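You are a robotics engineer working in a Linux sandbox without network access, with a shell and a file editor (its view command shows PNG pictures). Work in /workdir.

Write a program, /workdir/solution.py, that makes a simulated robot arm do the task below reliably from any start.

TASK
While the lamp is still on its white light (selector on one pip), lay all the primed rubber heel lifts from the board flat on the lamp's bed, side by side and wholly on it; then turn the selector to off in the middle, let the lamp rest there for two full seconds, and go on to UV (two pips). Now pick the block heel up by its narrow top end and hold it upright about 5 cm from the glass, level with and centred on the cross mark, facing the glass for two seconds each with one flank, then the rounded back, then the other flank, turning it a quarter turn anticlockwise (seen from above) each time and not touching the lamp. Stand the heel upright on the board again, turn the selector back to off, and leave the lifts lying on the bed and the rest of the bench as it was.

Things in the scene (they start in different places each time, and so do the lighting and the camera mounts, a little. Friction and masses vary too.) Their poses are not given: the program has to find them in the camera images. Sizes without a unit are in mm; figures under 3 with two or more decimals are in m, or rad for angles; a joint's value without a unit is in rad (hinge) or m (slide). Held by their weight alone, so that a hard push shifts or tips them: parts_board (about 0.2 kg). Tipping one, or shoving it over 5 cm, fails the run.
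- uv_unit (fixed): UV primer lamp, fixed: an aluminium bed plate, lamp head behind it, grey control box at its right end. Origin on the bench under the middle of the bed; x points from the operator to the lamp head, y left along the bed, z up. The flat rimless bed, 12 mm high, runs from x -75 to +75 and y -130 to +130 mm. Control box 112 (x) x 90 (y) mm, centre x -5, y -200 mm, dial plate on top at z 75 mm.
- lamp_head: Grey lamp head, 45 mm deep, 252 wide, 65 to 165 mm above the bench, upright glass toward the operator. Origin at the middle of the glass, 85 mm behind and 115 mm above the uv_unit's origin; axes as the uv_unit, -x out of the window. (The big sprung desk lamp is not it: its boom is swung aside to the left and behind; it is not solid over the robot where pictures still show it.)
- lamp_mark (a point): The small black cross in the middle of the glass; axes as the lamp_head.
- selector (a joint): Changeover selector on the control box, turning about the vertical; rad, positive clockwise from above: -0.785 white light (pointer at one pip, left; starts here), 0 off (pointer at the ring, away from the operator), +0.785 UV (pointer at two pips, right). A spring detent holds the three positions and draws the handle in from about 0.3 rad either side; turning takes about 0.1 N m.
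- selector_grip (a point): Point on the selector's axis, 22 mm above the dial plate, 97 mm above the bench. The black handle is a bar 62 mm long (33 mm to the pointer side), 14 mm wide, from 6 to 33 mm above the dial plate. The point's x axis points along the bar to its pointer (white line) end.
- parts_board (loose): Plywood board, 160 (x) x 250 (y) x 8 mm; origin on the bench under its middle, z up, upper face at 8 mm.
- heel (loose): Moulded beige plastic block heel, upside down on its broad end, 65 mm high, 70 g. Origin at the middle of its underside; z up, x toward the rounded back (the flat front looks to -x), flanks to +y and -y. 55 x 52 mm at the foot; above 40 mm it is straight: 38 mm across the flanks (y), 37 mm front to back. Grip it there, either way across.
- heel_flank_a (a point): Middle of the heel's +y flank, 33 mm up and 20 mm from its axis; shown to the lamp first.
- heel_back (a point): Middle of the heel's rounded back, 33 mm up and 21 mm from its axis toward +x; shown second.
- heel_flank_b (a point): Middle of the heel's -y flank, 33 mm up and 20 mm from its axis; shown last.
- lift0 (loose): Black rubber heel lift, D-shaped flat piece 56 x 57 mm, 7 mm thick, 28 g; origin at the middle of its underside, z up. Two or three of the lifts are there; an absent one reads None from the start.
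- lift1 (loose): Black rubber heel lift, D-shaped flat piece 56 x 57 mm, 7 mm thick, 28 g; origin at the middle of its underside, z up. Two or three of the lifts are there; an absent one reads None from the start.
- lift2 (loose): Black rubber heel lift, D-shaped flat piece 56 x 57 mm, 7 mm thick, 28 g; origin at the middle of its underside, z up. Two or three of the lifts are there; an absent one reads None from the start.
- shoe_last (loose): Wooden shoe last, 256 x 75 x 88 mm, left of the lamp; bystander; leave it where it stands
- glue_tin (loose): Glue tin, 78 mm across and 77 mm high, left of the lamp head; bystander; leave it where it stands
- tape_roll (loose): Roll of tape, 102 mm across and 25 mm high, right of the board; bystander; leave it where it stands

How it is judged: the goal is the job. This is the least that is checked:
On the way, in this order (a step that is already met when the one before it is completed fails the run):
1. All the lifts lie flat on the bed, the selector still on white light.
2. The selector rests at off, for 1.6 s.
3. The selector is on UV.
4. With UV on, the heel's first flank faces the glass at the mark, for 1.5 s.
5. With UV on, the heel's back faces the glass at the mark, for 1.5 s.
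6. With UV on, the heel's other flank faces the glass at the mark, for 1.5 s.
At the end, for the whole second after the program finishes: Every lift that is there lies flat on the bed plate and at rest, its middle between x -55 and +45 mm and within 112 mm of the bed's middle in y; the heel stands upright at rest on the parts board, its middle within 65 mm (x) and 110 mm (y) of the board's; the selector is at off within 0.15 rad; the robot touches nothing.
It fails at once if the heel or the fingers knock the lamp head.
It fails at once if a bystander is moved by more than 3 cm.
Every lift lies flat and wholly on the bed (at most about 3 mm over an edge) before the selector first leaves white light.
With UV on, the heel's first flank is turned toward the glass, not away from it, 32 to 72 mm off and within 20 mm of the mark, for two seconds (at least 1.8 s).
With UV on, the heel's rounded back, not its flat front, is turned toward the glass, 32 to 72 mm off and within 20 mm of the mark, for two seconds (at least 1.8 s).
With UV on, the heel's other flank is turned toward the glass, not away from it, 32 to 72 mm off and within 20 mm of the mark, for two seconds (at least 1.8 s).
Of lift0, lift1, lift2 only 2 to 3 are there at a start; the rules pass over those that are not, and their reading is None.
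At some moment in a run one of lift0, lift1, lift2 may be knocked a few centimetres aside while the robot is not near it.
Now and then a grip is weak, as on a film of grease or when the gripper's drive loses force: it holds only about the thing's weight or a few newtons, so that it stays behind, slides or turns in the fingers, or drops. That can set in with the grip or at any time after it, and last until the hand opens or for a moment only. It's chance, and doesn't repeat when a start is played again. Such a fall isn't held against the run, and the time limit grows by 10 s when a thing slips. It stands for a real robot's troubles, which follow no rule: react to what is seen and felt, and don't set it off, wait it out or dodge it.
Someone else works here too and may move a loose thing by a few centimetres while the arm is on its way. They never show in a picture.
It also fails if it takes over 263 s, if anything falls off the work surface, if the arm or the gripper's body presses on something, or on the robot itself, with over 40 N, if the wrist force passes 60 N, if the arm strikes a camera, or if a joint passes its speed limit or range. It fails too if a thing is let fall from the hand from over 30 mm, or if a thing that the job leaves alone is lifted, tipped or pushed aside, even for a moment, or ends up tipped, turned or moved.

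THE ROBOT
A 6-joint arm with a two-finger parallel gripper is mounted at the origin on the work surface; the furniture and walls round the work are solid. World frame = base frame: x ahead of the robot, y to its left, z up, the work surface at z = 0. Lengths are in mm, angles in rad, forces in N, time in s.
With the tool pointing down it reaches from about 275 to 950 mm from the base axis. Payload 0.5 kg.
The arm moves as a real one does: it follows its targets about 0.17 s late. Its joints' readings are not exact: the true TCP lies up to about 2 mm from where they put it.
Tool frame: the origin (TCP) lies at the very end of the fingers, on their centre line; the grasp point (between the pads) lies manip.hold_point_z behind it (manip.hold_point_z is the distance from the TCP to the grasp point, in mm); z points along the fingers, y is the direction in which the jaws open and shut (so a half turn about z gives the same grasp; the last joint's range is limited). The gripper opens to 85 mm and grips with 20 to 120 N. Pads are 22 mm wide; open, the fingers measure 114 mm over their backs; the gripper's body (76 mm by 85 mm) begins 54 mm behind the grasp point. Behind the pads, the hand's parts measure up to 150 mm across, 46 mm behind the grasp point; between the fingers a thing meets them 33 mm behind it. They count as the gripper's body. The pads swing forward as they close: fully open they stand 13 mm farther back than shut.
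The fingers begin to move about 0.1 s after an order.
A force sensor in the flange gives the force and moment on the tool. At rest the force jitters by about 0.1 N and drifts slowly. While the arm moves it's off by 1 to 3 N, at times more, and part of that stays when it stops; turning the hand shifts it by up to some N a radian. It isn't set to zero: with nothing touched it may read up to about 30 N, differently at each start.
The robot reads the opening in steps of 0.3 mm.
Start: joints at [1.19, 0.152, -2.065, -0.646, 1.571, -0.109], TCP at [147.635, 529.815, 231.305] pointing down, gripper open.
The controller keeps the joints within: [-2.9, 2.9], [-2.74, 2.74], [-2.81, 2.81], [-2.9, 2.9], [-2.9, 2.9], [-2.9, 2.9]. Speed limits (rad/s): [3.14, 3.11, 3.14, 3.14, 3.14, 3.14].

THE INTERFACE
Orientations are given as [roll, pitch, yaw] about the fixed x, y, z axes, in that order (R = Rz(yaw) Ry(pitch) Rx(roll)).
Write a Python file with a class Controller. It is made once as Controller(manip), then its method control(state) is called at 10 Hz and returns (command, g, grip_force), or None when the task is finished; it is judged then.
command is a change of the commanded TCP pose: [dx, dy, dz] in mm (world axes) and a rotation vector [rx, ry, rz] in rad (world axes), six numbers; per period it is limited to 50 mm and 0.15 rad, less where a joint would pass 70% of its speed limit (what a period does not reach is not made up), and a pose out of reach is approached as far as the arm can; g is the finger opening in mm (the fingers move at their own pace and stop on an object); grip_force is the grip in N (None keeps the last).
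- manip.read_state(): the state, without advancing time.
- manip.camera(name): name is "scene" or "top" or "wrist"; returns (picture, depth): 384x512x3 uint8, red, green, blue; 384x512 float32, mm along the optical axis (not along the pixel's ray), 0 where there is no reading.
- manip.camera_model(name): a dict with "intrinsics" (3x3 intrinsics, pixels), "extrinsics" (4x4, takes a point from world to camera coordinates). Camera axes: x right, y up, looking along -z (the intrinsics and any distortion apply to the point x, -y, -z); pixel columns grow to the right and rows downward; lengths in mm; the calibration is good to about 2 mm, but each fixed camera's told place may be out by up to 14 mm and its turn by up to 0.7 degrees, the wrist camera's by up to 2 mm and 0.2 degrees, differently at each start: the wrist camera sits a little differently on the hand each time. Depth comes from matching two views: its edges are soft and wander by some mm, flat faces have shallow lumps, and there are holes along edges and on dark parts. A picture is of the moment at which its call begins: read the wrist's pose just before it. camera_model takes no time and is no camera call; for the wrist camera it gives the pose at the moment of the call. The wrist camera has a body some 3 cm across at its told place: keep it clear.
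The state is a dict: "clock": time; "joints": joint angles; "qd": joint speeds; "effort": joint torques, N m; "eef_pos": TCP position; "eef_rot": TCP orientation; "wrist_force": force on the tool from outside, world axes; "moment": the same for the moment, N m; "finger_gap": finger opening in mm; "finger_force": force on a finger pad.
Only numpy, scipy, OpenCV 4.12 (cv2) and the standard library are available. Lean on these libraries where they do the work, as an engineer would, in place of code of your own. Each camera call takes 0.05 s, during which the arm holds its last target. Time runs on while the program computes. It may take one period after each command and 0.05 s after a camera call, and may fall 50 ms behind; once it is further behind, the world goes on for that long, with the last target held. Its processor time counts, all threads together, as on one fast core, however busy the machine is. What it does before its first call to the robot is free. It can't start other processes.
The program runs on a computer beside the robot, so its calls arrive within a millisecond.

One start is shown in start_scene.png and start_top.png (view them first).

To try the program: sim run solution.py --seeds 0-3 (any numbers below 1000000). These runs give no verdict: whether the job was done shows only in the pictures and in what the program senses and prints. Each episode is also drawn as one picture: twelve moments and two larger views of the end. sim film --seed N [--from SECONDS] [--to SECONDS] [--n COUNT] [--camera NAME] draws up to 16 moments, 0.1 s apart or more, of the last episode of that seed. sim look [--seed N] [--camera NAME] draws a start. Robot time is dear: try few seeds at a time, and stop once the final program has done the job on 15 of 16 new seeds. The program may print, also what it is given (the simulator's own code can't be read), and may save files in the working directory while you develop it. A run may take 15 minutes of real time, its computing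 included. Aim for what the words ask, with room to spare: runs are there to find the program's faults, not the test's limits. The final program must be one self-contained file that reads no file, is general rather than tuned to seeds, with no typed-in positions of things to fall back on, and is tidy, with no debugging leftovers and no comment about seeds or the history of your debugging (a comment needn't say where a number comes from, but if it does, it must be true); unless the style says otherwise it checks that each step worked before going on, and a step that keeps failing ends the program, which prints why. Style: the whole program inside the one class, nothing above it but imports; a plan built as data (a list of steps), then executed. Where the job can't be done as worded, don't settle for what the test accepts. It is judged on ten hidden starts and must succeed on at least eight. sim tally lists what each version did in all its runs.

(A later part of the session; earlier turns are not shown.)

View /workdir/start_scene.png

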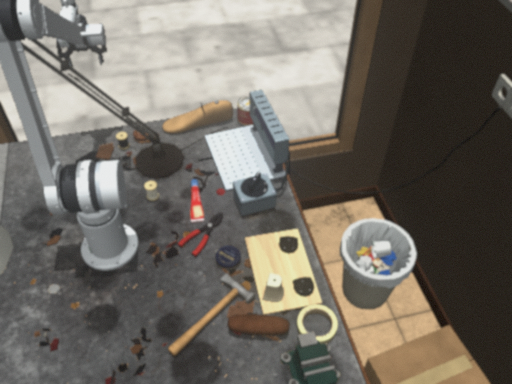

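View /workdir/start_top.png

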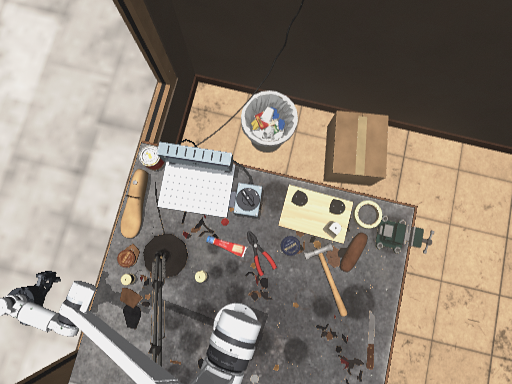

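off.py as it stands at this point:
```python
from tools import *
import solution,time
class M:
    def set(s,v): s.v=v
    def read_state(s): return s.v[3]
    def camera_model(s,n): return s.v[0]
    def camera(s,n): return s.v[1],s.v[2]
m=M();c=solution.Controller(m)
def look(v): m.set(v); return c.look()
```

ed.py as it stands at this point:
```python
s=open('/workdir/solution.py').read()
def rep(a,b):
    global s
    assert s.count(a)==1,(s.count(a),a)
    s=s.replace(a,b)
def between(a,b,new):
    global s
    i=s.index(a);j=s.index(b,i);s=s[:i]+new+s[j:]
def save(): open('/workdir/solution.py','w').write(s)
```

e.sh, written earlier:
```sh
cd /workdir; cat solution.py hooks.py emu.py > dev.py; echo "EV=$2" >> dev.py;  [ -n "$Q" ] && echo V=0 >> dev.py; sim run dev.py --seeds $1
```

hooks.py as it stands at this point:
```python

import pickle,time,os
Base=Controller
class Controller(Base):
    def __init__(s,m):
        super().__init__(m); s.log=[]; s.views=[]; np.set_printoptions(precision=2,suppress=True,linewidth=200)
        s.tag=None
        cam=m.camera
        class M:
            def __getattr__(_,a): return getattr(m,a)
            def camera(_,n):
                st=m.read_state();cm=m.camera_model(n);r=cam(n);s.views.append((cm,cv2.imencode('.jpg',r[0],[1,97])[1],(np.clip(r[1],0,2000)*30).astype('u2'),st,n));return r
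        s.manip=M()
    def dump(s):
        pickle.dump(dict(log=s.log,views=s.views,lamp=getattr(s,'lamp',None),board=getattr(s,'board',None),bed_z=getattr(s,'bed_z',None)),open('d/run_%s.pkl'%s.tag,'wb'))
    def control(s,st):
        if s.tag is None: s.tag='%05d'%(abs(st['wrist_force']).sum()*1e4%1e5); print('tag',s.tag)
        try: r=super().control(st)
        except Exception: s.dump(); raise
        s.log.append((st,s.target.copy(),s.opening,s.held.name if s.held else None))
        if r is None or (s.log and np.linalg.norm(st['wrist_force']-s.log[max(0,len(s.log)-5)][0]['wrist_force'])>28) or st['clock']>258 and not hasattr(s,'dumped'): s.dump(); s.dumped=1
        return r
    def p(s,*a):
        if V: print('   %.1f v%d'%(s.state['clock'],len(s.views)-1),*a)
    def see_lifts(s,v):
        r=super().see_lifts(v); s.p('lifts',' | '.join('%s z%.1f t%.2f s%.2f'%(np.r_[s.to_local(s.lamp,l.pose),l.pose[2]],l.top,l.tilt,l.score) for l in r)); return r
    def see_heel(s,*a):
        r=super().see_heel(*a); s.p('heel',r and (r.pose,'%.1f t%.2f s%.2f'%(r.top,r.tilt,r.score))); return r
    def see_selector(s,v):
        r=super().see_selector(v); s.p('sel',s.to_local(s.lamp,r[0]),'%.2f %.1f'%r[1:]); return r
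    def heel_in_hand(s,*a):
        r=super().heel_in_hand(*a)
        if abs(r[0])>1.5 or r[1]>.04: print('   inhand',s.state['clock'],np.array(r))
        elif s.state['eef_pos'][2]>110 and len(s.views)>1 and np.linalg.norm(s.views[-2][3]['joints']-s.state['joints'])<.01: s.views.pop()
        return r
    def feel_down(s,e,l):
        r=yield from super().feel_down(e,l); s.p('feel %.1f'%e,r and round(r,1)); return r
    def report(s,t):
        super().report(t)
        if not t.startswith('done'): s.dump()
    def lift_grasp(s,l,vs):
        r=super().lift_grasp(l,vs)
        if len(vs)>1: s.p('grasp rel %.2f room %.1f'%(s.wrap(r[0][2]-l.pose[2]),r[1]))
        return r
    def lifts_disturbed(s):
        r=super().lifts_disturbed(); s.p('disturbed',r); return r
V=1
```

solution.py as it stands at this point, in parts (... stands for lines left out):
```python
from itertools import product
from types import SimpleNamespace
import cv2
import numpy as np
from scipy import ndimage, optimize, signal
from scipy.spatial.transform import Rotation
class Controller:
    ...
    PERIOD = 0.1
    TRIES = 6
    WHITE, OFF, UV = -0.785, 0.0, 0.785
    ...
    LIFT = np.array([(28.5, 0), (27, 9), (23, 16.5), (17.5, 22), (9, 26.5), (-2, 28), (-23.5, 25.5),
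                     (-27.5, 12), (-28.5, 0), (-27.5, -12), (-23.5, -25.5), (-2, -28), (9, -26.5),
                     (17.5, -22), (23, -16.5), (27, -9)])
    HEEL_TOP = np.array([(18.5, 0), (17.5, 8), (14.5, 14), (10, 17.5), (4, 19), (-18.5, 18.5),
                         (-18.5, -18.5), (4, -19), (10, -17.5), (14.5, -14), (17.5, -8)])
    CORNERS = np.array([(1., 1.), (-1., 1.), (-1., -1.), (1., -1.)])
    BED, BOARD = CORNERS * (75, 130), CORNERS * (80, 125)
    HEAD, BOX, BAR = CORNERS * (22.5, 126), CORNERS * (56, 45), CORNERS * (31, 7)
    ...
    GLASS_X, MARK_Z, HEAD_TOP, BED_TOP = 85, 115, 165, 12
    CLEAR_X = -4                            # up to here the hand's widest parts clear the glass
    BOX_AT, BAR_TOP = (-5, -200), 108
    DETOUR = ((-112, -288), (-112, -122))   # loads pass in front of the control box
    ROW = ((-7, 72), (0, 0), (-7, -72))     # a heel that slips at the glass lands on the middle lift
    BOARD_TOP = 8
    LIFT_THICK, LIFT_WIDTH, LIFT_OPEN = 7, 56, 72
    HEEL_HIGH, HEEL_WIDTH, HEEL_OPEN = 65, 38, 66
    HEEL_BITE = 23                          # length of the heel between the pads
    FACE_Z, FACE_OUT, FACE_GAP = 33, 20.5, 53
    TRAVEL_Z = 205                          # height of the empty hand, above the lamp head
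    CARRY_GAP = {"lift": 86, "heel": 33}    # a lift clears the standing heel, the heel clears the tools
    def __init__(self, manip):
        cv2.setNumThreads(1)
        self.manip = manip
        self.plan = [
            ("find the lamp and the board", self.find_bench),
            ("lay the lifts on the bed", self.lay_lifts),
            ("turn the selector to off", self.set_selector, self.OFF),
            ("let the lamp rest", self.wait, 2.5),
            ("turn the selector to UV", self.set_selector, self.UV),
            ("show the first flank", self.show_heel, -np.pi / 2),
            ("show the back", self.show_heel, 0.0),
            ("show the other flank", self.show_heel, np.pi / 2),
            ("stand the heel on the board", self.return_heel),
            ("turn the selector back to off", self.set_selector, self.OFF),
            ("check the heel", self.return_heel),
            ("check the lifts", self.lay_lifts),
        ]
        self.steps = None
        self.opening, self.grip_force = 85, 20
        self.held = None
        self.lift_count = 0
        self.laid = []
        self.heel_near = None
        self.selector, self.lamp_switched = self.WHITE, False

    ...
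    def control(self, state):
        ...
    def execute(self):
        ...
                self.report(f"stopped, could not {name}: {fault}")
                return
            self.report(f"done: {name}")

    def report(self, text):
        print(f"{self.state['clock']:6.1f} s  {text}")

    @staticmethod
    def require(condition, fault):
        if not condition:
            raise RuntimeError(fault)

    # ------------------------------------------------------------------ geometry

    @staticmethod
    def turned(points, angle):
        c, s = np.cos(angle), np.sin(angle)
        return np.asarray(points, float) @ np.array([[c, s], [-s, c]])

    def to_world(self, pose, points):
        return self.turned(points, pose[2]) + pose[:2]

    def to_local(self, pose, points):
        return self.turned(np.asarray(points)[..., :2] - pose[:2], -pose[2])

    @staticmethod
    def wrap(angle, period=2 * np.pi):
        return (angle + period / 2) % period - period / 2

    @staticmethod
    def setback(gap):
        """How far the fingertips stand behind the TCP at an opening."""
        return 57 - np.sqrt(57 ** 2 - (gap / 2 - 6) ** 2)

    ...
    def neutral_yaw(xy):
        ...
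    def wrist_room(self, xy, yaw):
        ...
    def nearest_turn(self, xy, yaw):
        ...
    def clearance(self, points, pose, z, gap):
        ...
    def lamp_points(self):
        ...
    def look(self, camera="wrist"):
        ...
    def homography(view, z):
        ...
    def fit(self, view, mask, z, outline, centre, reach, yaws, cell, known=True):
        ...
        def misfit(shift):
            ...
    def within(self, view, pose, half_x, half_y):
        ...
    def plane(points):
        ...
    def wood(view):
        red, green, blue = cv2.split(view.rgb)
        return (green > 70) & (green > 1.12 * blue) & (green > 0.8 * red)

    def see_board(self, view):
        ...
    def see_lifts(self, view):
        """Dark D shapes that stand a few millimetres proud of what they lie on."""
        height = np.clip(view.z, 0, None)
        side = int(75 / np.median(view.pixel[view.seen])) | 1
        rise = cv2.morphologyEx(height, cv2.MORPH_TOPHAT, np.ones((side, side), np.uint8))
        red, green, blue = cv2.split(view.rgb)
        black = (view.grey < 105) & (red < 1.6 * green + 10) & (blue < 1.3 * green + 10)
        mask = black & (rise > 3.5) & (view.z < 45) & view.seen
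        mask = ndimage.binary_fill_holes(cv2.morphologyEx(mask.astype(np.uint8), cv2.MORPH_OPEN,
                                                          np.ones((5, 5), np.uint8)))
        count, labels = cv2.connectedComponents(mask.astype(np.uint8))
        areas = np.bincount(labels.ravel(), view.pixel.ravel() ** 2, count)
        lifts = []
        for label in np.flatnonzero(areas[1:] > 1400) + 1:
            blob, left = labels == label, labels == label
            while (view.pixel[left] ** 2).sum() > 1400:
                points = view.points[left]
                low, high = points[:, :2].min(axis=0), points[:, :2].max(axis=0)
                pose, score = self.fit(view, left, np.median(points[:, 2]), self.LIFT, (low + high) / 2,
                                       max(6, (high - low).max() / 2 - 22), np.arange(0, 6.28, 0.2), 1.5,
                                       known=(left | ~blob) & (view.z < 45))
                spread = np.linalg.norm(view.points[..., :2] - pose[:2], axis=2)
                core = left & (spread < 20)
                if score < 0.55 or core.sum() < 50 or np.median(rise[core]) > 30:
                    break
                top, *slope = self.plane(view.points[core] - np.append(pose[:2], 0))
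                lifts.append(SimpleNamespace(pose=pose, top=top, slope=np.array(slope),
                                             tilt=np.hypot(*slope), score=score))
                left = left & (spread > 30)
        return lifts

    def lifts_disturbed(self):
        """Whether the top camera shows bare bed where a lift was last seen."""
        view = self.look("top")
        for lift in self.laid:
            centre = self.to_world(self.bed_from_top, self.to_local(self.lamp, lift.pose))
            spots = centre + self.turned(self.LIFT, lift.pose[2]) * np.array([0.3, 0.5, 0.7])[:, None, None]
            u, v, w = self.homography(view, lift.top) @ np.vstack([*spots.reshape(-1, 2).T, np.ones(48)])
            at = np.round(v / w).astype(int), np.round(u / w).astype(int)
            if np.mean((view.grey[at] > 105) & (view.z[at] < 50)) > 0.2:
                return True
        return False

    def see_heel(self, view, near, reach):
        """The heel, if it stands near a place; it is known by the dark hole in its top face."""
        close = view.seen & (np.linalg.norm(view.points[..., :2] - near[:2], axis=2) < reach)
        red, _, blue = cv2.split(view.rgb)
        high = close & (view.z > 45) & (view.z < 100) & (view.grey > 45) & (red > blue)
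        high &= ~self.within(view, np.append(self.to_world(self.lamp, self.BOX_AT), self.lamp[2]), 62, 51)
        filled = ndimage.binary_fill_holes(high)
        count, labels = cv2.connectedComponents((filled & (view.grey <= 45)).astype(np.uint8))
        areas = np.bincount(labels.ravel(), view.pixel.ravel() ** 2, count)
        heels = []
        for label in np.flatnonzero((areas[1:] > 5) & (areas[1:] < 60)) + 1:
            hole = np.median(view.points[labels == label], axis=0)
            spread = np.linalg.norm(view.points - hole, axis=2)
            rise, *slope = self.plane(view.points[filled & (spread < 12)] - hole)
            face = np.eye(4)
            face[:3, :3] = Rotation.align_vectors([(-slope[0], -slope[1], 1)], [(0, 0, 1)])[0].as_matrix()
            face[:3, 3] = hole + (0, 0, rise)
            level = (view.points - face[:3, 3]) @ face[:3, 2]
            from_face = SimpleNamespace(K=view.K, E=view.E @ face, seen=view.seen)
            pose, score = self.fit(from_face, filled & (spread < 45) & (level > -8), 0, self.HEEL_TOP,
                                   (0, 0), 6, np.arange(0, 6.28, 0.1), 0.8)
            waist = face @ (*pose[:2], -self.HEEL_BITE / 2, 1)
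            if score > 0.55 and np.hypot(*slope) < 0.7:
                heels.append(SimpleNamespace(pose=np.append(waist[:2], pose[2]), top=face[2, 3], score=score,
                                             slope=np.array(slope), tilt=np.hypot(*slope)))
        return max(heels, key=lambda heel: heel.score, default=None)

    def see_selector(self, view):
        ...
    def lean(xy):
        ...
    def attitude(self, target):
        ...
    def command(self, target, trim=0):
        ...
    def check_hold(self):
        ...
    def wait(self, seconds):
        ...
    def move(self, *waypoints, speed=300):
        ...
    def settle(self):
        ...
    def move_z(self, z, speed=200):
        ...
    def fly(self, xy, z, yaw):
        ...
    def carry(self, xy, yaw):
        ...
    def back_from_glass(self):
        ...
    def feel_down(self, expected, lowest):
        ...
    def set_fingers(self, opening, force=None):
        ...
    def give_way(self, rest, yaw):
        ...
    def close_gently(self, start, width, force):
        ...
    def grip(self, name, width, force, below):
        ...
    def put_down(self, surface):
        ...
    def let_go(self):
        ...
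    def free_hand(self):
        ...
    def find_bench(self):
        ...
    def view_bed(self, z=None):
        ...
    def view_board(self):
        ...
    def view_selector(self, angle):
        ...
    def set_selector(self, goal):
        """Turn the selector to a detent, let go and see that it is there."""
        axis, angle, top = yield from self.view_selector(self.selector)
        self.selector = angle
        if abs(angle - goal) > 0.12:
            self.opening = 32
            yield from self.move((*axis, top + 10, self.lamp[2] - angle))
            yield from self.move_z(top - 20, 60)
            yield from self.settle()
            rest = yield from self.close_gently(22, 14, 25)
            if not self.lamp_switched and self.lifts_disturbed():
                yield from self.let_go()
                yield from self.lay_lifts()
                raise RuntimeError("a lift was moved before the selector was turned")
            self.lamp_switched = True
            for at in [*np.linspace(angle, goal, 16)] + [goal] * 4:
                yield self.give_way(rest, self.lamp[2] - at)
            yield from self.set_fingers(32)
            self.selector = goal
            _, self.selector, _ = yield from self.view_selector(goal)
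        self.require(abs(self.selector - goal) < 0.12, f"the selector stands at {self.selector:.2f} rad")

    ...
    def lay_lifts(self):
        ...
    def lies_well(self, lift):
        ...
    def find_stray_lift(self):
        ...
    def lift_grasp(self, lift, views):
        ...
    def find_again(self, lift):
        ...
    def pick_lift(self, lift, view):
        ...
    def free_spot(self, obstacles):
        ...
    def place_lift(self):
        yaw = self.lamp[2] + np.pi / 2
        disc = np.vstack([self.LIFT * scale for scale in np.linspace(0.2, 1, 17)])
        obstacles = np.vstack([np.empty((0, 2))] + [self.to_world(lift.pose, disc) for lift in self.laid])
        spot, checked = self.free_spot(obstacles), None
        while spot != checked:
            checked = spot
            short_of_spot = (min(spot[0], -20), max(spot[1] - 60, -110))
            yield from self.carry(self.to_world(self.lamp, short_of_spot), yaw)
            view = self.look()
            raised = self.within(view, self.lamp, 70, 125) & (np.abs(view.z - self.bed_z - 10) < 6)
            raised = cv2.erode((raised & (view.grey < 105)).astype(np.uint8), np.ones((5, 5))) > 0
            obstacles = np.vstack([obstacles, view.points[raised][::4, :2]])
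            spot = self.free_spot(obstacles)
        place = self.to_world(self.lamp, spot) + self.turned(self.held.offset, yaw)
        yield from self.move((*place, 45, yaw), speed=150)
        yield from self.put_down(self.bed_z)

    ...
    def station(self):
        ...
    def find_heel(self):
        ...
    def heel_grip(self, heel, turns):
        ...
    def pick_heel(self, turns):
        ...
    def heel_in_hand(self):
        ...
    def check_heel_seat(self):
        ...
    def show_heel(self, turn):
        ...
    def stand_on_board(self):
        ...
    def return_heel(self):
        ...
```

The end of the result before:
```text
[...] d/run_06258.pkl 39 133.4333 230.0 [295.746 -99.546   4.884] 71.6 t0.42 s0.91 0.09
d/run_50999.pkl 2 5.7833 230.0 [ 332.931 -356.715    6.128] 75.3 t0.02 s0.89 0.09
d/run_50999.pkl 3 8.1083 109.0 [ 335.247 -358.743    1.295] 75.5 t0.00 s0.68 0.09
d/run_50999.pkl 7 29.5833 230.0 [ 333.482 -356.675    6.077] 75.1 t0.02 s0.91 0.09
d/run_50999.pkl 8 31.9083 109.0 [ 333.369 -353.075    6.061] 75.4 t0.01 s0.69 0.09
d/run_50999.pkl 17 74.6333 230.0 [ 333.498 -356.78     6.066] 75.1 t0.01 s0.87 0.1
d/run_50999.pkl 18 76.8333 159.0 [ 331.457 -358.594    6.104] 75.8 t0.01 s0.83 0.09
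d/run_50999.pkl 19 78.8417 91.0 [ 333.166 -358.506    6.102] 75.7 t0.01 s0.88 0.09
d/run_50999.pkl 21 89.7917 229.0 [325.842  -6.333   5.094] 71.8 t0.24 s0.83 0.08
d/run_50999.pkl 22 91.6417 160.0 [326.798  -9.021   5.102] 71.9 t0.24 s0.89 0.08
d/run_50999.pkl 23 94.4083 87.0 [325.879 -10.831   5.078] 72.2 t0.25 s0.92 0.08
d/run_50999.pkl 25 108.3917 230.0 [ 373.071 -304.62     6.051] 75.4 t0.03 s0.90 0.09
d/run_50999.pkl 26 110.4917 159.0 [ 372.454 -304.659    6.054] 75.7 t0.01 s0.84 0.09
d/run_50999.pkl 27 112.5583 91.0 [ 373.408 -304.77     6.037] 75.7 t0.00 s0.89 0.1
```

```bash
cd /workdir; python3 - <<'E'
from off import *
o=load('06258');ims=[]
for k in (2,23,24,25):
    V=o['views'][k];v=look(V);d=np.linalg.norm(v.points-[416,-360,75],axis=2);r,cc=np.unravel_index(d.argmin(),d.shape)
    print(v.grey[r-5:r+6,cc-5:cc+6].min(),np.median(v.grey[r-12:r+12,cc-12:cc+12]),v.rgb[r+8,cc+8])
    ims.append(cv2.resize(V[1][r-50:r+50,cc-50:cc+50,::-1],(400,400),interpolation=0))
cv2.imwrite('m.png',np.hstack(ims))
E
```

View /workdir/m.png

```text
53 249.0 [253. 250. 236.]
64 250.0 [251. 250. 236.]
95 248.0 [254. 247. 230.]
7 123.0 [16. 13.  5.]
```

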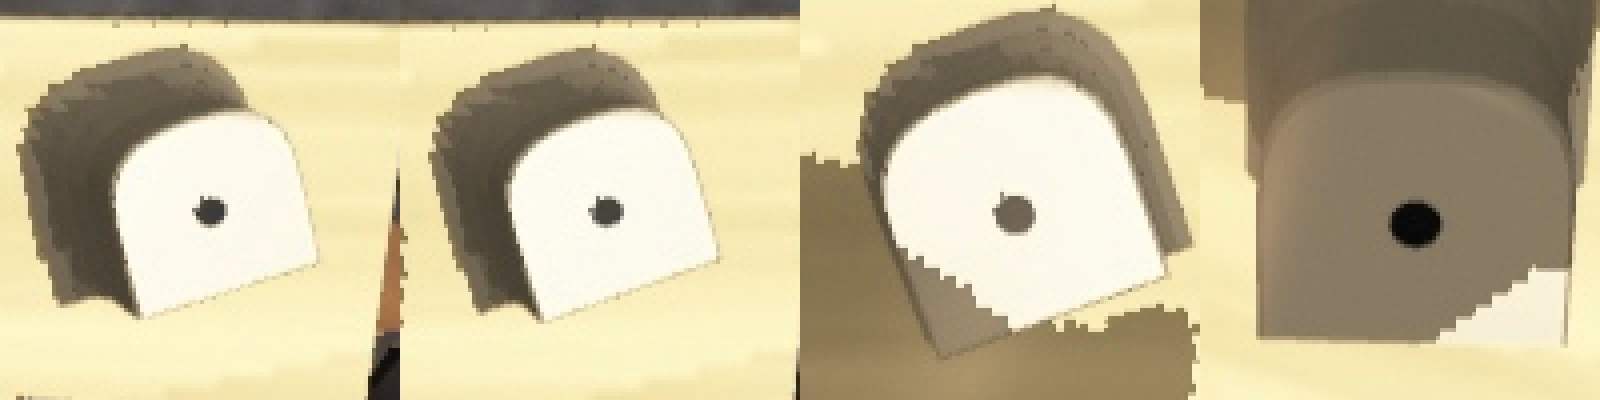

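```bash
cd /workdir; python3 - <<'E'
from ed import *
between('''        """The heel, if it stands near a place; it is''','''            face = np.eye(4)''','''        """The heel, if it stands near a place, measured in the plane of its top face."""
        close = view.seen & (np.linalg.norm(view.points[..., :2] - near[:2], axis=2) < reach)
        high = close & (view.z > 45) & (view.z < 100) & (view.grey > 45)
        high &= ~self.within(view, np.append(self.to_world(self.lamp, self.BOX_AT), self.lamp[2]), 62, 51)
        heels = []
        for blob in self.blobs(view, ndimage.binary_fill_holes(high), 700, 4500):
            points = view.points[blob]
            on_face = points[:, 2] > np.percentile(points[:, 2], 95) - 10
            for _ in range(3):
                middle = points[on_face].mean(axis=0)
                core = points[np.linalg.norm(points - middle, axis=1) < 11]
                rise, *slope = self.plane(core - middle)
                on_face = (points - middle) @ (-slope[0], -slope[1], 1) - rise > -4
''')
rep("face[:3, 3] = hole + (0, 0, rise)","face[:3, 3] = middle + (0, 0, rise)")
rep('''filled & (spread < 45) & (level > -8), 0, self.HEEL_TOP,
                                   (0, 0), 6, np.arange(0, 6.28, 0.1), 0.8)''','''blob & (level > -8), 0, self.HEEL_TOP, (0, 0), 8,
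                                   np.arange(0, 6.28, 0.1), 0.8)''')
between("        count, labels = cv2.connectedComponents(mask.astype","            while (view.pixel[left]",'''        lifts = []
        for blob in self.blobs(view, mask, 1400, 15000):
            left = blob
''')
rep('''    @staticmethod
    def plane(points):''','''    @staticmethod
    def blobs(view, mask, smallest, largest):
        """The connected parts of a mask whose areas, in square millimetres, lie in a range."""
        count, labels = cv2.connectedComponents(mask.astype(np.uint8))
        areas = np.bincount(labels.ravel(), view.pixel.ravel() ** 2, count)
        return [labels == label for label in range(1, count) if smallest < areas[label] < largest]

    @staticmethod
    def black(view):
        """Pixels that may be black rubber, even under glare."""
        red, green, blue = cv2.split(view.rgb)
        return (view.grey < 140) & (red < 1.6 * green + 10) & (blue < 1.3 * green + 10)

    @staticmethod
    def plane(points):''')
between("        red, green, blue = cv2.split(view.rgb)\n        black =","        mask = ndimage","        mask = self.black(view) & (rise > 3.5) & (view.z < 45) & view.seen\n")
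rep("raised & (view.grey < 105)","raised & self.black(view)")
rep("(view.grey[at] > 105) & (view.z[at] < 50)","~self.black(view)[at] & (view.z[at] < 50)")
between("            if not self.lamp_switched","            for at in",'''            first_turn, self.selector_touched = not self.selector_touched, True
            if first_turn and self.lifts_disturbed():
                yield from self.let_go()
                yield from self.lay_lifts()
                raise RuntimeError("a lift was moved just before the selector was to be turned")
''')
rep("self.selector, self.lamp_switched","self.selector, self.selector_touched")
save()
E
python3 - <<'E'
from off import *
import time
for f in sorted(glob.glob('d/run_*')):
    o=load(f[6:11]);c.lamp=o['lamp']
    for k,V in enumerate(o['views']):
        if V[4]!='wrist' or V[3]['clock']>125: continue
        v=look(V);t=time.time();h=c.see_heel(v,V[3]['eef_pos'],250)
        print(f[6:11],k,V[3]['eef_pos'][2].round(),h and (h.pose,'%.1f t%.2f s%.2f'%(h.top,h.tilt,h.score)),' | '.join('%s z%.0f s%.2f'%(c.to_local(c.lamp,l.pose).round(),l.top,l.score) for l in c.see_lifts(v)))
E
```

```text
06258 1 260.0 None 
06258 2 230.0 (array([ 415.463, -359.51 ,    0.043]), '74.5 t0.00 s0.90') [  72. -359.] z17 s0.90 | [  -2. -483.] z16 s0.92
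06258 3 109.0 (array([ 415.304, -356.458,    4.833]), '74.2 t0.01 s0.61') [  84. -483.] z43 s0.59 | [  71. -360.] z17 s0.93 | [  -2. -483.] z16 s0.56
06258 4 30.0 None [  71. -360.] z17 s0.93
06258 5 205.0 None 
06258 6 230.0 (array([ 415.779, -359.28 ,    0.086]), '74.6 t0.01 s0.91') [  -2. -483.] z16 s0.92 | [-115. -302.] z8 s0.80
06258 7 110.0 None [  -1. -486.] z17 s0.93
06258 8 30.0 None [  -1. -486.] z17 s0.92
06258 9 85.0 None 
06258 10 205.0 None [-1.  4.] z21 s0.93
06258 11 230.0 (array([ 416.173, -359.254,    0.126]), '74.6 t0.04 s0.85') 
06258 12 230.0 (array([ 415.678, -359.755,    0.085]), '74.7 t0.02 s0.83') 
06258 13 230.0 (array([ 415.227, -361.358,    0.042]), '75.3 t0.02 s0.66') [-116. -303.] z8 s0.86
06258 14 109.0 None [-118. -302.] z8 s0.94
06258 15 21.0 None [-118. -303.] z8 s0.93
06258 16 85.0 None 
06258 17 205.0 None [-1.  4.] z21 s0.93 | [-6. 73.] z21 s0.93
06258 18 144.0 None 
06258 20 146.0 None 
06258 21 147.0 None 
06258 22 145.0 None 
06258 23 230.0 (array([ 415.807, -359.796,    0.101]), '74.6 t0.02 s0.91') 
06258 24 159.0 (array([ 415.111, -361.237,    0.099]), '75.0 t0.02 s0.88') 
06258 25 90.0 (array([ 416.321, -361.604,    0.049]), '74.8 t0.01 s0.88') 
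06258 26 59.0 None 
06258 27 230.0 (array([293.62 , -94.815,   4.818]), '71.6 t0.43 s0.69') 
06258 28 230.0 None 
06258 29 230.0 (array([295.998, -99.567,   4.891]), '72.4 t0.40 s0.85') 
06258 30 230.0 (array([293.905, -98.264,   4.74 ]), '71.5 t0.40 s0.67') [-6. 71.] z22 s0.68 | [1. 2.] z21 s0.67
06258 31 231.0 None [-1.  4.] z21 s0.92 | [-6. 73.] z21 s0.94
06258 32 230.0 (array([293.903, -94.787,   4.835]), '71.6 t0.41 s0.68') 
06258 33 230.0 (array([ 298.132, -102.036,    4.869]), '71.1 t0.43 s0.57') 
06258 34 230.0 (array([295.939, -99.515,   4.881]), '72.3 t0.38 s0.86') 
50999 1 260.0 None 
50999 2 230.0 (array([ 332.875, -356.878,    6.121]), '75.3 t0.02 s0.89') [  80. -497.] z18 s0.93 | [  -9. -384.] z17 s0.92
50999 3 109.0 (array([ 335.196, -358.769,    1.281]), '75.5 t0.00 s0.68') [  80. -497.] z18 s0.94
50999 4 31.0 None [  80. -498.] z18 s0.93
50999 5 85.0 None 
50999 6 205.0 None [ 1. -2.] z21 s0.94
50999 7 230.0 (array([ 333.49 , -356.619,    6.077]), '75.2 t0.03 s0.91') [  -9. -384.] z17 s0.91
50999 8 109.0 (array([ 333.374, -353.063,    6.067]), '75.4 t0.02 s0.70') [ -10. -384.] z18 s0.92
50999 9 31.0 None [ -10. -384.] z18 s0.93
50999 10 85.0 None 
50999 11 205.0 None [-6. 71.] z22 s0.93 | [-38.  -8.] z21 s0.92
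50999 12 144.0 None 
50999 14 146.0 None 
50999 15 146.0 None 
50999 16 145.0 None 
50999 17 230.0 (array([ 333.488, -356.72 ,    6.072]), '75.1 t0.02 s0.87') 
50999 18 159.0 (array([ 331.51 , -358.657,    6.094]), '75.8 t0.01 s0.82') 
50999 19 91.0 (array([ 333.092, -358.556,    6.094]), '75.8 t0.01 s0.88') 
50999 20 60.0 None 
50999 21 229.0 (array([325.826,  -6.421,   5.096]), '72.1 t0.23 s0.84') [-5. 70.] z22 s0.94 | [-38.  -8.] z22 s0.93
50999 22 160.0 (array([326.679,  -9.062,   5.09 ]), '72.0 t0.24 s0.89') 
50999 23 87.0 (array([325.815, -10.876,   5.074]), '72.2 t0.25 s0.92') 
50999 24 74.0 None 
50999 25 230.0 (array([ 373.106, -304.518,    6.056]), '75.4 t0.03 s0.90') 
50999 26 159.0 (array([ 372.418, -304.592,    6.048]), '75.7 t0.01 s0.84') 
50999 27 91.0 (array([ 373.456, -304.841,    6.037]), '75.7 t0.01 s0.89') 
50999 28 60.0 None 
50999 29 229.0 None [-6. 71.] z22 s0.92 | [-38.  -8.] z21 s0.94
```

```bash
cd /workdir; python3 - <<'E'
from ed import *
rep('''                lifts.append(SimpleNamespace(pose=pose, top=top, slope=np.array(slope),
                                             tilt=np.hypot(*slope), score=score))
''','''                if top < 36 and np.hypot(*slope) < 0.6:
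                    lifts.append(SimpleNamespace(pose=pose, top=top, score=score,
                                                 slope=np.array(slope), tilt=np.hypot(*slope)))
''')
rep(" or core.sum() < 50 or np.median(rise[core]) > 30:"," or core.sum() < 50:")
save()
E
Q=1 bash e.sh 19 "[('lift',lambda L,z,s:L[1]>-40),('heel',lambda L,z,s:L[1]>-300),('heel',lambda L,z,s:L[0]>10 and z>118)]"; cat solution.py
```

```text
seed 19: ran (148.83 s, 0.93 s of it while the program computed)
  peaks (forces smoothed over 0.04 s; joint_speed as a share of its limit): {'wrist_N': 24.34, 'joint_speed': 0.54}; upsets: ['lift2 knocked at 22.4 s']
  printed:
    tag 06258
       3.6 s  done: find the lamp and the board
    EMU drop 19.4083 [-10.25 -31.44] 63.804709726883736
      20.1 s  lay the lifts on the bed: the lift slipped out of the fingers
      47.4 s  done: lay the lifts on the bed
      56.9 s  done: turn the selector to off
      59.4 s  done: let the lamp rest
      67.8 s  done: turn the selector to UV
    EMU drop 80.1167 [ -95.11 -299.95] 72.76051087996113
      80.8 s  show the first flank: the heel slipped out of the fingers
       inhand 93.6667 [-1.26  0.51]
       inhand 96.4167 [-1.25  0.51]
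    EMU drop 116.6833 [10.86  0.87] 123.53335277865233
     117.2 s  show the first flank: the heel is not to be seen in the hand
     117.4 s  show the first flank: the heel slipped out of the fingers
     129.1 s  show the first flank: the heel is nowhere to be seen standing upright
     138.7 s  show the first flank: the heel has been moved
     147.3 s  show the first flank: the heel is nowhere to be seen standing upright
     147.3 s  stopped, could not show the first flank: the heel is nowhere to be seen standing upright
seed 19 drawn, picture: /workdir/pics/film_32_19.png
1 run
from itertools import product
from types import SimpleNamespace

import cv2
import numpy as np
from scipy import ndimage, optimize, signal
from scipy.spatial.transform import Rotation


class Controller:
    """Lays the heel lifts on the lamp's bed, switches to UV and shows the heel to the lamp.

    The plan is a list of steps. Each step is a generator that yields one command per
    period and raises RuntimeError when its own check fails; it is then tried again.
    Lengths are in mm. A pose is (x, y, yaw) on the bench; the tool points down.
    """

    PERIOD = 0.1
    TRIES = 6
    WHITE, OFF, UV = -0.785, 0.0, 0.785

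    # Outlines seen from above, anticlockwise, each in its own frame.
    LIFT = np.array([(28.5, 0), (27, 9), (23, 16.5), (17.5, 22), (9, 26.5), (-2, 28), (-23.5, 25.5),
                     (-27.5, 12), (-28.5, 0), (-27.5, -12), (-23.5, -25.5), (-2, -28), (9, -26.5),
                     (17.5, -22), (23, -16.5), (27, -9)])
    HEEL_TOP = np.array([(18.5, 0), (17.5, 8), (14.5, 14), (10, 17.5), (4, 19), (-18.5, 18.5),
                         (-18.5, -18.5), (4, -19), (10, -17.5), (14.5, -14), (17.5, -8)])
    CORNERS = np.array([(1., 1.), (-1., 1.), (-1., -1.), (1., -1.)])
    BED, BOARD = CORNERS * (75, 130), CORNERS * (80, 125)
    HEAD, BOX, BAR = CORNERS * (22.5, 126), CORNERS * (56, 45), CORNERS * (31, 7)

    # The lamp, in the frame of the UV unit.
    GLASS_X, MARK_Z, HEAD_TOP, BED_TOP = 85, 115, 165, 12
    CLEAR_X = -4                            # up to here the hand's widest parts clear the glass
    BOX_AT, BAR_TOP = (-5, -200), 108
    DETOUR = ((-112, -288), (-112, -122))   # loads pass in front of the control box
    ROW = ((-7, 72), (0, 0), (-7, -72))     # a heel that slips at the glass lands on the middle lift

    BOARD_TOP = 8
    LIFT_THICK, LIFT_WIDTH, LIFT_OPEN = 7, 56, 72
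    HEEL_HIGH, HEEL_WIDTH, HEEL_OPEN = 65, 38, 66
    HEEL_BITE = 23                          # length of the heel between the pads
    FACE_Z, FACE_OUT, FACE_GAP = 33, 20.5, 53
    TRAVEL_Z = 205                          # height of the empty hand, above the lamp head
    CARRY_GAP = {"lift": 86, "heel": 33}    # a lift clears the standing heel, the heel clears the tools

    def __init__(self, manip):
        cv2.setNumThreads(1)
        self.manip = manip
        self.plan = [
            ("find the lamp and the board", self.find_bench),
            ("lay the lifts on the bed", self.lay_lifts),
            ("turn the selector to off", self.set_selector, self.OFF),
            ("let the lamp rest", self.wait, 2.5),
            ("turn the selector to UV", self.set_selector, self.UV),
            ("show the first flank", self.show_heel, -np.pi / 2),
            ("show the back", self.show_heel, 0.0),
            ("show the other flank", self.show_heel, np.pi / 2),
            ("stand the heel on the board", self.return_heel),
            ("turn the selector back to off", self.set_selector, self.OFF),
            ("check the heel", self.return_heel),
            ("check the lifts", self.lay_lifts),
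        ]
        self.steps = None
        self.opening, self.grip_force = 85, 20
        self.held = None
        self.lift_count = 0
        self.laid = []
        self.heel_near = None
        self.selector, self.selector_touched = self.WHITE, False

    # ------------------------------------------------------------------ execution

    def control(self, state):
        self.state = state
        if self.steps is None:
            self.target = np.append(state["eef_pos"], state["eef_rot"][2])
            self.steps = self.execute()
        return next(self.steps, None)

    def execute(self):
        for name, step, *args in self.plan:
            fault = None
            for _ in range(self.TRIES):
                try:
                    if fault:
                        yield from self.free_hand()
                    yield from step(*args)
                    break
                except RuntimeError as error:
                    fault = error
                    self.report(f"{name}: {fault}")
            else:
                self.report(f"stopped, could not {name}: {fault}")
                return
            self.report(f"done: {name}")

    def report(self, text):
        print(f"{self.state['clock']:6.1f} s  {text}")

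    @staticmethod
    def require(condition, fault):
        if not condition:
            raise RuntimeError(fault)

    # ------------------------------------------------------------------ geometry

    @staticmethod
    def turned(points, angle):
        c, s = np.cos(angle), np.sin(angle)
        return np.asarray(points, float) @ np.array([[c, s], [-s, c]])

    def to_world(self, pose, points):
        return self.turned(points, pose[2]) + pose[:2]

    def to_local(self, pose, points):
        return self.turned(np.asarray(points)[..., :2] - pose[:2], -pose[2])

    @staticmethod
    def wrap(angle, period=2 * np.pi):
        return (angle + period / 2) % period - period / 2

    @staticmethod
    def setback(gap):
        """How far the fingertips stand behind the TCP at an opening."""
        return 57 - np.sqrt(57 ** 2 - (gap / 2 - 6) ** 2)

    @staticmethod
    def neutral_yaw(xy):
        """The tool yaw at which the last joint is in the middle of its range."""
        return np.arctan2(xy[1], xy[0]) - np.arcsin(60 / np.hypot(xy[0], xy[1]))

    def wrist_room(self, xy, yaw):
        return 2.9 - abs(yaw - self.neutral_yaw(xy))

    def nearest_turn(self, xy, yaw):
        middle = self.neutral_yaw(xy)
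        return middle + self.wrap(yaw - middle)

    def clearance(self, points, pose, z, gap):
        """Sideways room between obstacle points and the hand on its way down to height z."""
        local = self.to_local(pose, points)
        x, y, up = local[:, 0], np.abs(local[:, 1]), points[:, 2] - z
        parts = [(-11, 11, gap / 2, gap / 2 + 15, self.setback(gap)),   # x and |y| ranges, underside
                 (-18, 18, 0, gap / 2 + 24, 36),
                 (-20, 20, 0, gap / 8 + 65, 52),
                 (-38, 38, 0, 43, 66),
                 (0, 98, 0, 22, 115)]
        room = np.full(len(points), np.inf)
        for x0, x1, y0, y1, underside in parts:
            away = np.hypot(x - np.clip(x, x0, x1), y - np.clip(y, y0, y1))
            room = np.minimum(room, np.where(up > underside, away, np.inf))
        return np.sort(np.append(room, [np.inf] * 4))[3]

    def lamp_points(self):
        """Points along the top edge of the glass and over the control box."""
        glass = [(self.GLASS_X - 3, y, self.HEAD_TOP) for y in range(-128, 129, 2)]
        box = [(self.BOX_AT[0] + x, self.BOX_AT[1] + y, self.BAR_TOP if np.hypot(x, y) < 36 else 75)
               for x in range(-56, 57, 4) for y in range(-44, 45, 4)]
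        points = np.array(glass + box, float)
        points[:, :2] = self.to_world(self.lamp, points[:, :2])
        return points

    # ------------------------------------------------------------------ seeing

    def look(self, camera="wrist"):
        """A picture with a world point for each pixel; the robot's own fingers are masked."""
        state = self.manip.read_state()
        model = self.manip.camera_model(camera)
        picture, depth = self.manip.camera(camera)
        K, E = np.asarray(model["intrinsics"]), np.asarray(model["extrinsics"])
        hole_size, nearest = ndimage.distance_transform_edt(depth <= 0, return_indices=True)
        depth = cv2.medianBlur(depth[tuple(nearest)], 5)
        v, u = np.indices(depth.shape, dtype=np.float32)
        rays = np.dstack([(u - K[0, 2]) / K[0, 0] * depth, (K[1, 2] - v) / K[1, 1] * depth, -depth])
        to_world = np.linalg.inv(E)
        tool = np.eye(4)
        tool[:3, :3] = Rotation.from_euler("xyz", state["eef_rot"]).as_matrix()
        tool[:3, 3] = state["eef_pos"]
        points = cv2.transform(rays.astype(np.float32), to_world[:3])
        in_tool = cv2.transform(points, np.linalg.inv(tool)[:3])
        across, half_gap = np.abs(in_tool[..., 1]), state["finger_gap"] / 2
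        fingers = (np.abs(in_tool[..., 0]) < 25) & (in_tool[..., 2] < 3) & (across < half_gap + 40)
        fingers &= (across > half_gap - 7) | (in_tool[..., 2] < -48)
        fingers[-15:] = True
        fingers = ndimage.binary_fill_holes(fingers)
        seen = (hole_size < 12) & (cv2.dilate(fingers.astype(np.uint8), np.ones((11, 11))) == 0)
        return SimpleNamespace(K=K, E=E, rgb=picture.astype(np.float32), points=points, z=points[..., 2],
                               grey=cv2.cvtColor(picture, cv2.COLOR_RGB2GRAY), in_tool=in_tool,
                               seen=seen, pixel=depth / K[0, 0])

    @staticmethod
    def homography(view, z):
        """Takes (x, y, 1) on the level plane at height z to the picture."""
        return view.K @ np.diag([1, -1, -1]) @ view.E[:3] @ [[1, 0, 0], [0, 1, 0], [0, 0, z], [0, 0, 1]]

    def fit(self, view, mask, z, outline, centre, reach, yaws, cell, known=True):
        """Match an outline lying at height z to a pixel mask: (pose, score up to 1)."""
        evidence = (np.where(mask, 1, -1) * (view.seen & known)).astype(np.float32)
        radius = int(np.linalg.norm(outline, axis=1).max() / cell) + 5
        half = radius + int(reach / cell)
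        corner = np.asarray(centre[:2], float) - half * cell
        homography = self.homography(view, z) @ [[cell, 0, corner[0]], [0, cell, corner[1]], [0, 0, 1]]
        flat = cv2.warpPerspective(evidence, homography, (2 * half + 1,) * 2,
                                   flags=cv2.INTER_LINEAR | cv2.WARP_INVERSE_MAP)
        templates = []
        for yaw in yaws:
            inside = np.zeros((2 * radius + 1,) * 2, np.uint8)
            polygon = (self.turned(outline, yaw) / cell + radius) * 16
            cv2.fillPoly(inside, [np.round(polygon).astype(np.int32)], 1, shift=4)
            rim = cv2.dilate(inside, cv2.getStructuringElement(cv2.MORPH_ELLIPSE, (7, 7))) - inside
            templates.append(inside / inside.sum() - rim / rim.sum())
        scores = signal.fftconvolve(flat[None], np.float32(templates)[:, ::-1, ::-1], "valid", axes=(1, 2))
        turn, row, column = np.unravel_index(scores.argmax(), scores.shape)
        coarse = np.append(corner + (np.array([column, row]) + radius) * cell, yaws[turn])

        edge, normal = [], []
        for a, b in zip(outline, np.roll(outline, -1, axis=0)):
            length = np.linalg.norm(b - a)
            count = int(length / cell / 1.5) + 1
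            edge += [a + (b - a) * (i + 0.5) / count for i in range(count)]
            normal += [self.turned(b - a, -np.pi / 2) / length] * count
        probes = np.array(edge) + np.array([-1.5, 1.5])[:, None, None] * cell * np.array(normal)
        smooth = cv2.GaussianBlur(flat, (0, 0), 1.0)
        unit = np.array([cell, cell, 1 / radius])

        def misfit(shift):
            at = ((self.to_world(coarse + shift * unit, probes) - corner) / cell).astype(np.float32)
            within, without = cv2.remap(smooth, at, None, cv2.INTER_CUBIC).mean(axis=1)
            return float(without - within) / 2

        result = optimize.minimize(misfit, np.zeros(3), method="Nelder-Mead", options={
            "initial_simplex": np.vstack([np.zeros(3), np.eye(3)]), "xatol": 0.05, "fatol": 0.002})
        return coarse + result.x * unit, min(scores.max() / 2, -result.fun / 0.8)

    def within(self, view, pose, half_x, half_y):
        local = np.abs(self.to_local(pose, view.points))
        return view.seen & (local[..., 0] < half_x) & (local[..., 1] < half_y)

    @staticmethod
    def blobs(view, mask, smallest, largest):
        """The connected parts of a mask whose areas, in square millimetres, lie in a range."""
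        count, labels = cv2.connectedComponents(mask.astype(np.uint8))
        areas = np.bincount(labels.ravel(), view.pixel.ravel() ** 2, count)
        return [labels == label for label in range(1, count) if smallest < areas[label] < largest]

    @staticmethod
    def black(view):
        """Pixels that may be black rubber, even under glare."""
        red, green, blue = cv2.split(view.rgb)
        return (view.grey < 140) & (red < 1.6 * green + 10) & (blue < 1.3 * green + 10)

    @staticmethod
    def plane(points):
        """Height at the origin and the two slopes of the plane through the points."""
        design = np.column_stack([np.ones(len(points)), points[:, :2]])
        return np.linalg.lstsq(design, points[:, 2], rcond=None)[0]

    @staticmethod
    def wood(view):
        red, green, blue = cv2.split(view.rgb)
        return (green > 70) & (green > 1.12 * blue) & (green > 0.8 * red)

    def see_board(self, view):
        mask = self.wood(view) & (view.z > 3) & (view.z < 14)
        pose, score = self.fit(view, mask, self.BOARD_TOP, self.BOARD, self.board, 70,
                               self.board[2] + np.arange(-0.4, 0.41, 0.05), 3, known=view.z < 14)
        self.require(score > 0.35, "the board is not in sight")
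        self.board = pose

    def see_lifts(self, view):
        """Dark D shapes that stand a few millimetres proud of what they lie on."""
        height = np.clip(view.z, 0, None)
        side = int(75 / np.median(view.pixel[view.seen])) | 1
        rise = cv2.morphologyEx(height, cv2.MORPH_TOPHAT, np.ones((side, side), np.uint8))
        mask = self.black(view) & (rise > 3.5) & (view.z < 45) & view.seen
        mask = ndimage.binary_fill_holes(cv2.morphologyEx(mask.astype(np.uint8), cv2.MORPH_OPEN,
                                                          np.ones((5, 5), np.uint8)))
        lifts = []
        for blob in self.blobs(view, mask, 1400, 15000):
< truncated lines 305-593 >
...tor(self, goal):
        """Turn the selector to a detent, let go and see that it is there."""
        axis, angle, top = yield from self.view_selector(self.selector)
        self.selector = angle
        if abs(angle - goal) > 0.12:
            self.opening = 32
            yield from self.move((*axis, top + 10, self.lamp[2] - angle))
            yield from self.move_z(top - 20, 60)
            yield from self.settle()
            rest = yield from self.close_gently(22, 14, 25)
            first_turn, self.selector_touched = not self.selector_touched, True
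            if first_turn and self.lifts_disturbed():
                yield from self.let_go()
                yield from self.lay_lifts()
                raise RuntimeError("a lift was moved just before the selector was to be turned")
            for at in [*np.linspace(angle, goal, 16)] + [goal] * 4:
                yield self.give_way(rest, self.lamp[2] - at)
            yield from self.set_fingers(32)
            self.selector = goal
            _, self.selector, _ = yield from self.view_selector(goal)
        self.require(abs(self.selector - goal) < 0.12, f"the selector stands at {self.selector:.2f} rad")

    # ------------------------------------------------------------------ the lifts

    def lay_lifts(self):
        """Bring lifts to the bed until all of them are seen to lie well on it."""
        for _ in range(8):
            stray = yield from self.find_stray_lift()
            if stray is None:
                return
            yield from self.pick_lift(*stray)
            yield from self.place_lift()
        raise RuntimeError("the lifts do not stay on the bed")

    def lies_well(self, lift):
        outline = self.to_local(self.lamp, self.to_world(lift.pose, self.LIFT))
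        flat = abs(lift.top - self.bed_z - self.LIFT_THICK) < 3 and lift.tilt < 0.08
        return flat and (np.abs(outline) < (73, 128)).all() and self.to_local(self.lamp, lift.pose)[0] < 42

    def find_stray_lift(self):
        """A lift that still has to be moved and the view it was seen in, or None."""
        on_bed, self.opening = [], 85
        if self.lift_count:
            view = yield from self.view_bed()
            on_bed = [lift for lift in self.see_lifts(view)
                      if (np.abs(self.to_local(self.lamp, lift.pose)) < (125, 165)).all()]
            strays = [lift for lift in on_bed if not self.lies_well(lift)]
            stray = max(strays, key=lambda lift: lift.top, default=None)
            self.laid = [lift for lift in on_bed if lift is not stray]
            if stray:
                return stray, view
            if len(on_bed) >= self.lift_count:
                return None

        view = yield from self.view_board()
        lifts = [lift for lift in self.see_lifts(view)
                 if (np.abs(self.to_local(self.board, lift.pose)) < (115, 160)).all()]
        self.lift_count = max(self.lift_count, len(lifts) + len(on_bed), 2)
        if not lifts:
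            around_board = self.to_world(self.board, [(10, 0), (-60, -40)])
            for place in [*around_board, *self.to_world(self.lamp, [*self.DETOUR, (-30, 120)])]:
                yield from self.fly(place, 230, self.lamp[2])
                view = self.look()
                lifts = [lift for lift in self.see_lifts(view) if lift.score > 0.65
                         and all(np.linalg.norm(lift.pose[:2] - o.pose[:2]) > 20 for o in on_bed)]
                if lifts:
                    break
        self.require(lifts, "a lift is missing")
        lifts.sort(key=lambda lift: -self.to_local(self.board, lift.pose)[0])    # nearest the bench's edge first
        return next((lift for lift in lifts if self.lift_grasp(lift, [view])[1] > 5), lifts[0]), view

    def lift_grasp(self, lift, views):
        """The best tool pose for gripping a lift, and the room the hand has there."""
        points = [self.lamp_points()]
        for view in views:
            cloud = view.points[::3, ::3][view.seen[::3, ::3]]
            offset = cloud[:, :2] - lift.pose[:2]
            local = self.turned(offset, -lift.pose[2])
            own = (np.abs(local).max(axis=1) < 32) & (cloud[:, 2] < lift.top + offset @ lift.slope + 10)
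            points.append(cloud[(np.hypot(*offset.T) < 125) & (cloud[:, 2] > lift.top - 3.5) & ~own])
        points = np.vstack(points)
        z = lift.top - self.LIFT_THICK - self.setback(self.LIFT_OPEN)
        options = []
        for quarter, skew, shift in product(range(4), (0, -0.3, 0.3, -0.6, 0.6), (0, -9, 9)):
            yaw = self.nearest_turn(lift.pose, lift.pose[2] + quarter * np.pi / 2 + skew)
            if self.wrist_room(lift.pose, yaw) < 0.1:
                continue
            across = self.turned(self.LIFT, lift.pose[2] - yaw)[:, 1]
            middle = self.turned((shift, (across.max() + across.min()) / 2), yaw)
            pose = np.append(lift.pose[:2] + middle, yaw)
            room = self.clearance(points, pose, z, self.LIFT_OPEN)
            uneven = abs(self.turned(lift.slope - self.lean(pose), -yaw)[1])
            turn = abs(yaw - self.target[3])
            merit = (min(room, 10) - 20 * (room < 2) - 15 * abs(skew) - 0.7 * abs(shift) - 50 * max(uneven, 0.03)
                     + 2 * (quarter % 2) - turn + 3 * (len(views) > 1 and turn < 0.15))
            options.append((merit, pose, room))
        return max(options, key=lambda option: option[0])[1:]

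    def find_again(self, lift):
        """Look for a lift where it was: the lift, how far it has moved, and the view."""
        view = self.look()
        found = [(other, np.linalg.norm(other.pose[:2] - lift.pose[:2])) for other in self.see_lifts(view)]
        self.require(found, "the lift is no longer there")
        return *min(found, key=lambda pair: pair[1]), view

    def pick_lift(self, lift, view):
        self.opening = self.LIFT_OPEN
        pose, _ = self.lift_grasp(lift, [view])
        yield from self.fly(pose, 110, pose[2])
        lift, moved, close = self.find_again(lift)
        self.require(moved < 8, "the lift has been moved")
        pose, room = self.lift_grasp(lift, [view, close])
        self.require(room > 0.5, "there is no room for the fingers beside the lift")
        offset = pose[:2] - lift.pose[:2]
        if abs(pose[2] - self.target[3]) > 0.2:
            yield from self.fly(pose, 110, pose[2])
        above = lift.top + 28 * lift.tilt
        yield from self.move((*pose[:2], above + 14, pose[2]), speed=150)
        yield from self.settle()
        lift, moved, _ = self.find_again(lift)
        self.require(moved < 8, "the lift has been moved")
        yield from self.move((*(lift.pose[:2] + offset), lift.top + 2, pose[2]), speed=100)
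        slant = np.linalg.norm(lift.slope - self.lean(pose))
        expected = lift.top - self.LIFT_THICK - self.setback(self.LIFT_OPEN)
        contact = yield from self.feel_down(expected + 11 * np.linalg.norm(self.lean(pose)),
                                            expected - 3 - 20 * slant)
        surface = (self.target[2] if contact is None else contact) + self.setback(self.LIFT_OPEN)
        z = surface + 0.8 - self.setback(self.LIFT_WIDTH)
        yield from self.move_z(z)
        yield from self.grip("lift", self.LIFT_WIDTH, 40, z - surface + 28 * slant)
        self.held.offset = self.turned(offset, -pose[2])

    def free_spot(self, obstacles):
        """The place on the bed nearest to the next one in the row that is free of obstacles."""
        spots = [(x, y) for x in (0, -7, -22, -38) for y in range(96, -97, -6)]
        spots.sort(key=lambda spot: (np.abs(np.subtract(self.ROW, spot)) @ (2, 1)).min())
        local = self.to_local(self.lamp, obstacles)
        for spot in spots:
            dx, dy = np.abs(local - spot).T
            if ((np.hypot(dx, dy) < 38) | ((dx < 54) & (dy < 15))).sum() < 4:
                return spot
        raise RuntimeError("there is no room on the bed")

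    def place_lift(self):
        yaw = self.lamp[2] + np.pi / 2
        disc = np.vstack([self.LIFT * scale for scale in np.linspace(0.2, 1, 17)])
        obstacles = np.vstack([np.empty((0, 2))] + [self.to_world(lift.pose, disc) for lift in self.laid])
        spot, checked = self.free_spot(obstacles), None
        while spot != checked:
            checked = spot
            short_of_spot = (min(spot[0], -20), max(spot[1] - 60, -110))
            yield from self.carry(self.to_world(self.lamp, short_of_spot), yaw)
            view = self.look()
            raised = self.within(view, self.lamp, 70, 125) & (np.abs(view.z - self.bed_z - 10) < 6)
            raised = cv2.erode((raised & self.black(view)).astype(np.uint8), np.ones((5, 5))) > 0
            obstacles = np.vstack([obstacles, view.points[raised][::4, :2]])
            spot = self.free_spot(obstacles)
        place = self.to_world(self.lamp, spot) + self.turned(self.held.offset, yaw)
        yield from self.move((*place, 45, yaw), speed=150)
        yield from self.put_down(self.bed_z)

    # ------------------------------------------------------------------ the heel

    def station(self):
        """Where the heel's axis stands while it is shown."""
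        return self.to_world(self.lamp, (self.GLASS_X - self.FACE_GAP - self.FACE_OUT, 0))

    def find_heel(self):
        """Look for the standing heel where it last left the hand, then on the board and along the way."""
        places = [self.board[:2], *self.to_world(self.lamp, [*self.DETOUR, (-25, 0)])]
        self.opening = 85
        if self.heel_near is not None:
            places.insert(0, self.heel_near - self.turned((25, 0), self.lamp[2]))
        for place in places:
            yield from self.fly(place, 230, self.lamp[2])
            view = self.look()
            if np.linalg.norm(place - self.board[:2]) < 60:
                self.see_board(view)
            heel = self.see_heel(view, place, 190)
            if heel:
                self.heel_near = heel.pose[:2]
                return heel
        raise RuntimeError("the heel is nowhere to be seen standing upright")

    def heel_grip(self, heel, turns):
        """A tool yaw relative to the heel, and whether the last joint can make the turns with it."""
        options = []
        for grip in np.arange(-2, 3) * np.pi / 2:
            pose = np.append(heel.pose[:2], self.nearest_turn(heel.pose, heel.pose[2] + grip))
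            room = self.clearance(self.lamp_points(), pose, heel.top - self.HEEL_BITE, self.HEEL_OPEN)
            if room > 5 and self.wrist_room(pose, pose[2]) > 0.1:
                spare = min(self.wrist_room(self.station(), self.lamp[2] + turn + grip) for turn in turns)
                uneven = abs(self.turned(heel.slope, -pose[2])[1])
                options.append((spare - 20 * max(uneven, 0.1), spare, grip))
        self.require(options, "there is no room for the hand at the heel")
        _, spare, grip = max(options)
        return grip, spare > 0.2

    def pick_heel(self, turns):
        """Take the heel so that it can be shown at the turns, by way of the board if need be."""
        heel = yield from self.find_heel()
        self.opening = min(85, self.HEEL_OPEN + 40 * heel.tilt)
        yield from self.fly(heel.pose[:2] - self.turned((55, 0), self.lamp[2]), 160, self.lamp[2])
        heel = self.see_heel(self.look(), heel.pose, 90)
        self.require(heel, "the heel has been moved")
        grip, usable = self.heel_grip(heel, turns)
        yaw = self.nearest_turn(heel.pose, heel.pose[2] + grip)
        yield from self.move((*self.target[:3], yaw), (*heel.pose[:2], 160, yaw))
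        yield from self.move_z(heel.top + 15 + 20 * heel.tilt)
        yield from self.settle()
        again = self.see_heel(self.look(), heel.pose, 60)
        self.require(again and np.linalg.norm(again.pose[:2] - heel.pose[:2]) < 6, "the heel has been moved")
        self.require(abs(self.wrap(again.pose[2] - heel.pose[2])) < 0.2, "two looks differ on the heel's turn")
        z = again.top - self.HEEL_BITE - self.setback(self.HEEL_WIDTH)
        yield from self.move((*again.pose[:2], z, yaw), speed=80)
        yield from self.grip("heel", self.HEEL_WIDTH, 45, z - again.top + self.HEEL_HIGH)
        self.held.grip = grip
        yield from self.move_z(z + 10, 60)
        yield from self.wait(0.2)
        if usable and again.tilt < 0.08 and np.linalg.norm(self.lean(again.pose)) < 0.05:
            self.check_heel_seat()
        else:
            yield from self.stand_on_board()
            yield from self.pick_heel(turns)

    def heel_in_hand(self):
        """Measure how the heel hangs: how far it has slid down between the pads and how far it leans."""
        view = self.look()
        x, y, z = cv2.split(view.in_tool)
        face = (np.abs(x) < 12) & (np.abs(y) < 10) & (z > -40) & (z < 10)
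        self.require(face.sum() > 200, "the heel is not to be seen in the hand")
        top, *slope = self.plane(view.in_tool[face])
        lean = min(np.hypot(*slope), 0.7)
        self.held.below = top + self.HEEL_HIGH + 25 * lean
        return top + self.HEEL_BITE + self.setback(self.HEEL_WIDTH), lean

    def check_heel_seat(self):
        slid, lean = self.heel_in_hand()
        self.require(slid < 5 and lean < 0.12,
                     f"the heel has slid {slid:.0f} mm and leans {lean:.2f} rad in the fingers")

    def show_heel(self, turn):
        """Hold the heel before the mark, turned by `turn` from facing the glass with its back."""
        if not self.held:
            yield from self.pick_heel((turn, np.pi / 2))
            yield from self.carry(self.to_world(self.lamp, (self.CLEAR_X, 0)),
                                  self.lamp[2] + turn + self.held.grip)
        z = self.bed_z - self.BED_TOP + self.MARK_Z - self.FACE_Z + self.held.below
        yaw = self.lamp[2] + turn + self.held.grip
        if self.target[2] < z - 10:
            yield from self.move_z(z, 120)
        yield from self.move((*self.station(), z, yaw), speed=120)
        yield from self.settle()
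        until = self.state["clock"] + 2.2
        while self.state["clock"] < until:
            yield from self.wait(0.2)
            self.check_heel_seat()

    def stand_on_board(self):
        yaw = self.nearest_turn(self.board, self.lamp[2] + self.held.grip)
        self.heel_in_hand()
        yield from self.carry(self.board, yaw)
        self.heel_in_hand()
        yield from self.put_down(self.bed_z - self.BED_TOP + self.BOARD_TOP)

    def return_heel(self):
        """Stand the heel in the middle of the board, unless it is seen to stand well there."""
        for _ in range(2):
            if self.held:
                yield from self.stand_on_board()
            heel = yield from self.find_heel()
            if (np.abs(self.to_local(self.board, heel.pose)) < (50, 95)).all() and heel.tilt < 0.08:
                return
            yield from self.pick_heel((0,))
        raise RuntimeError("the heel does not stand well on the board")
```

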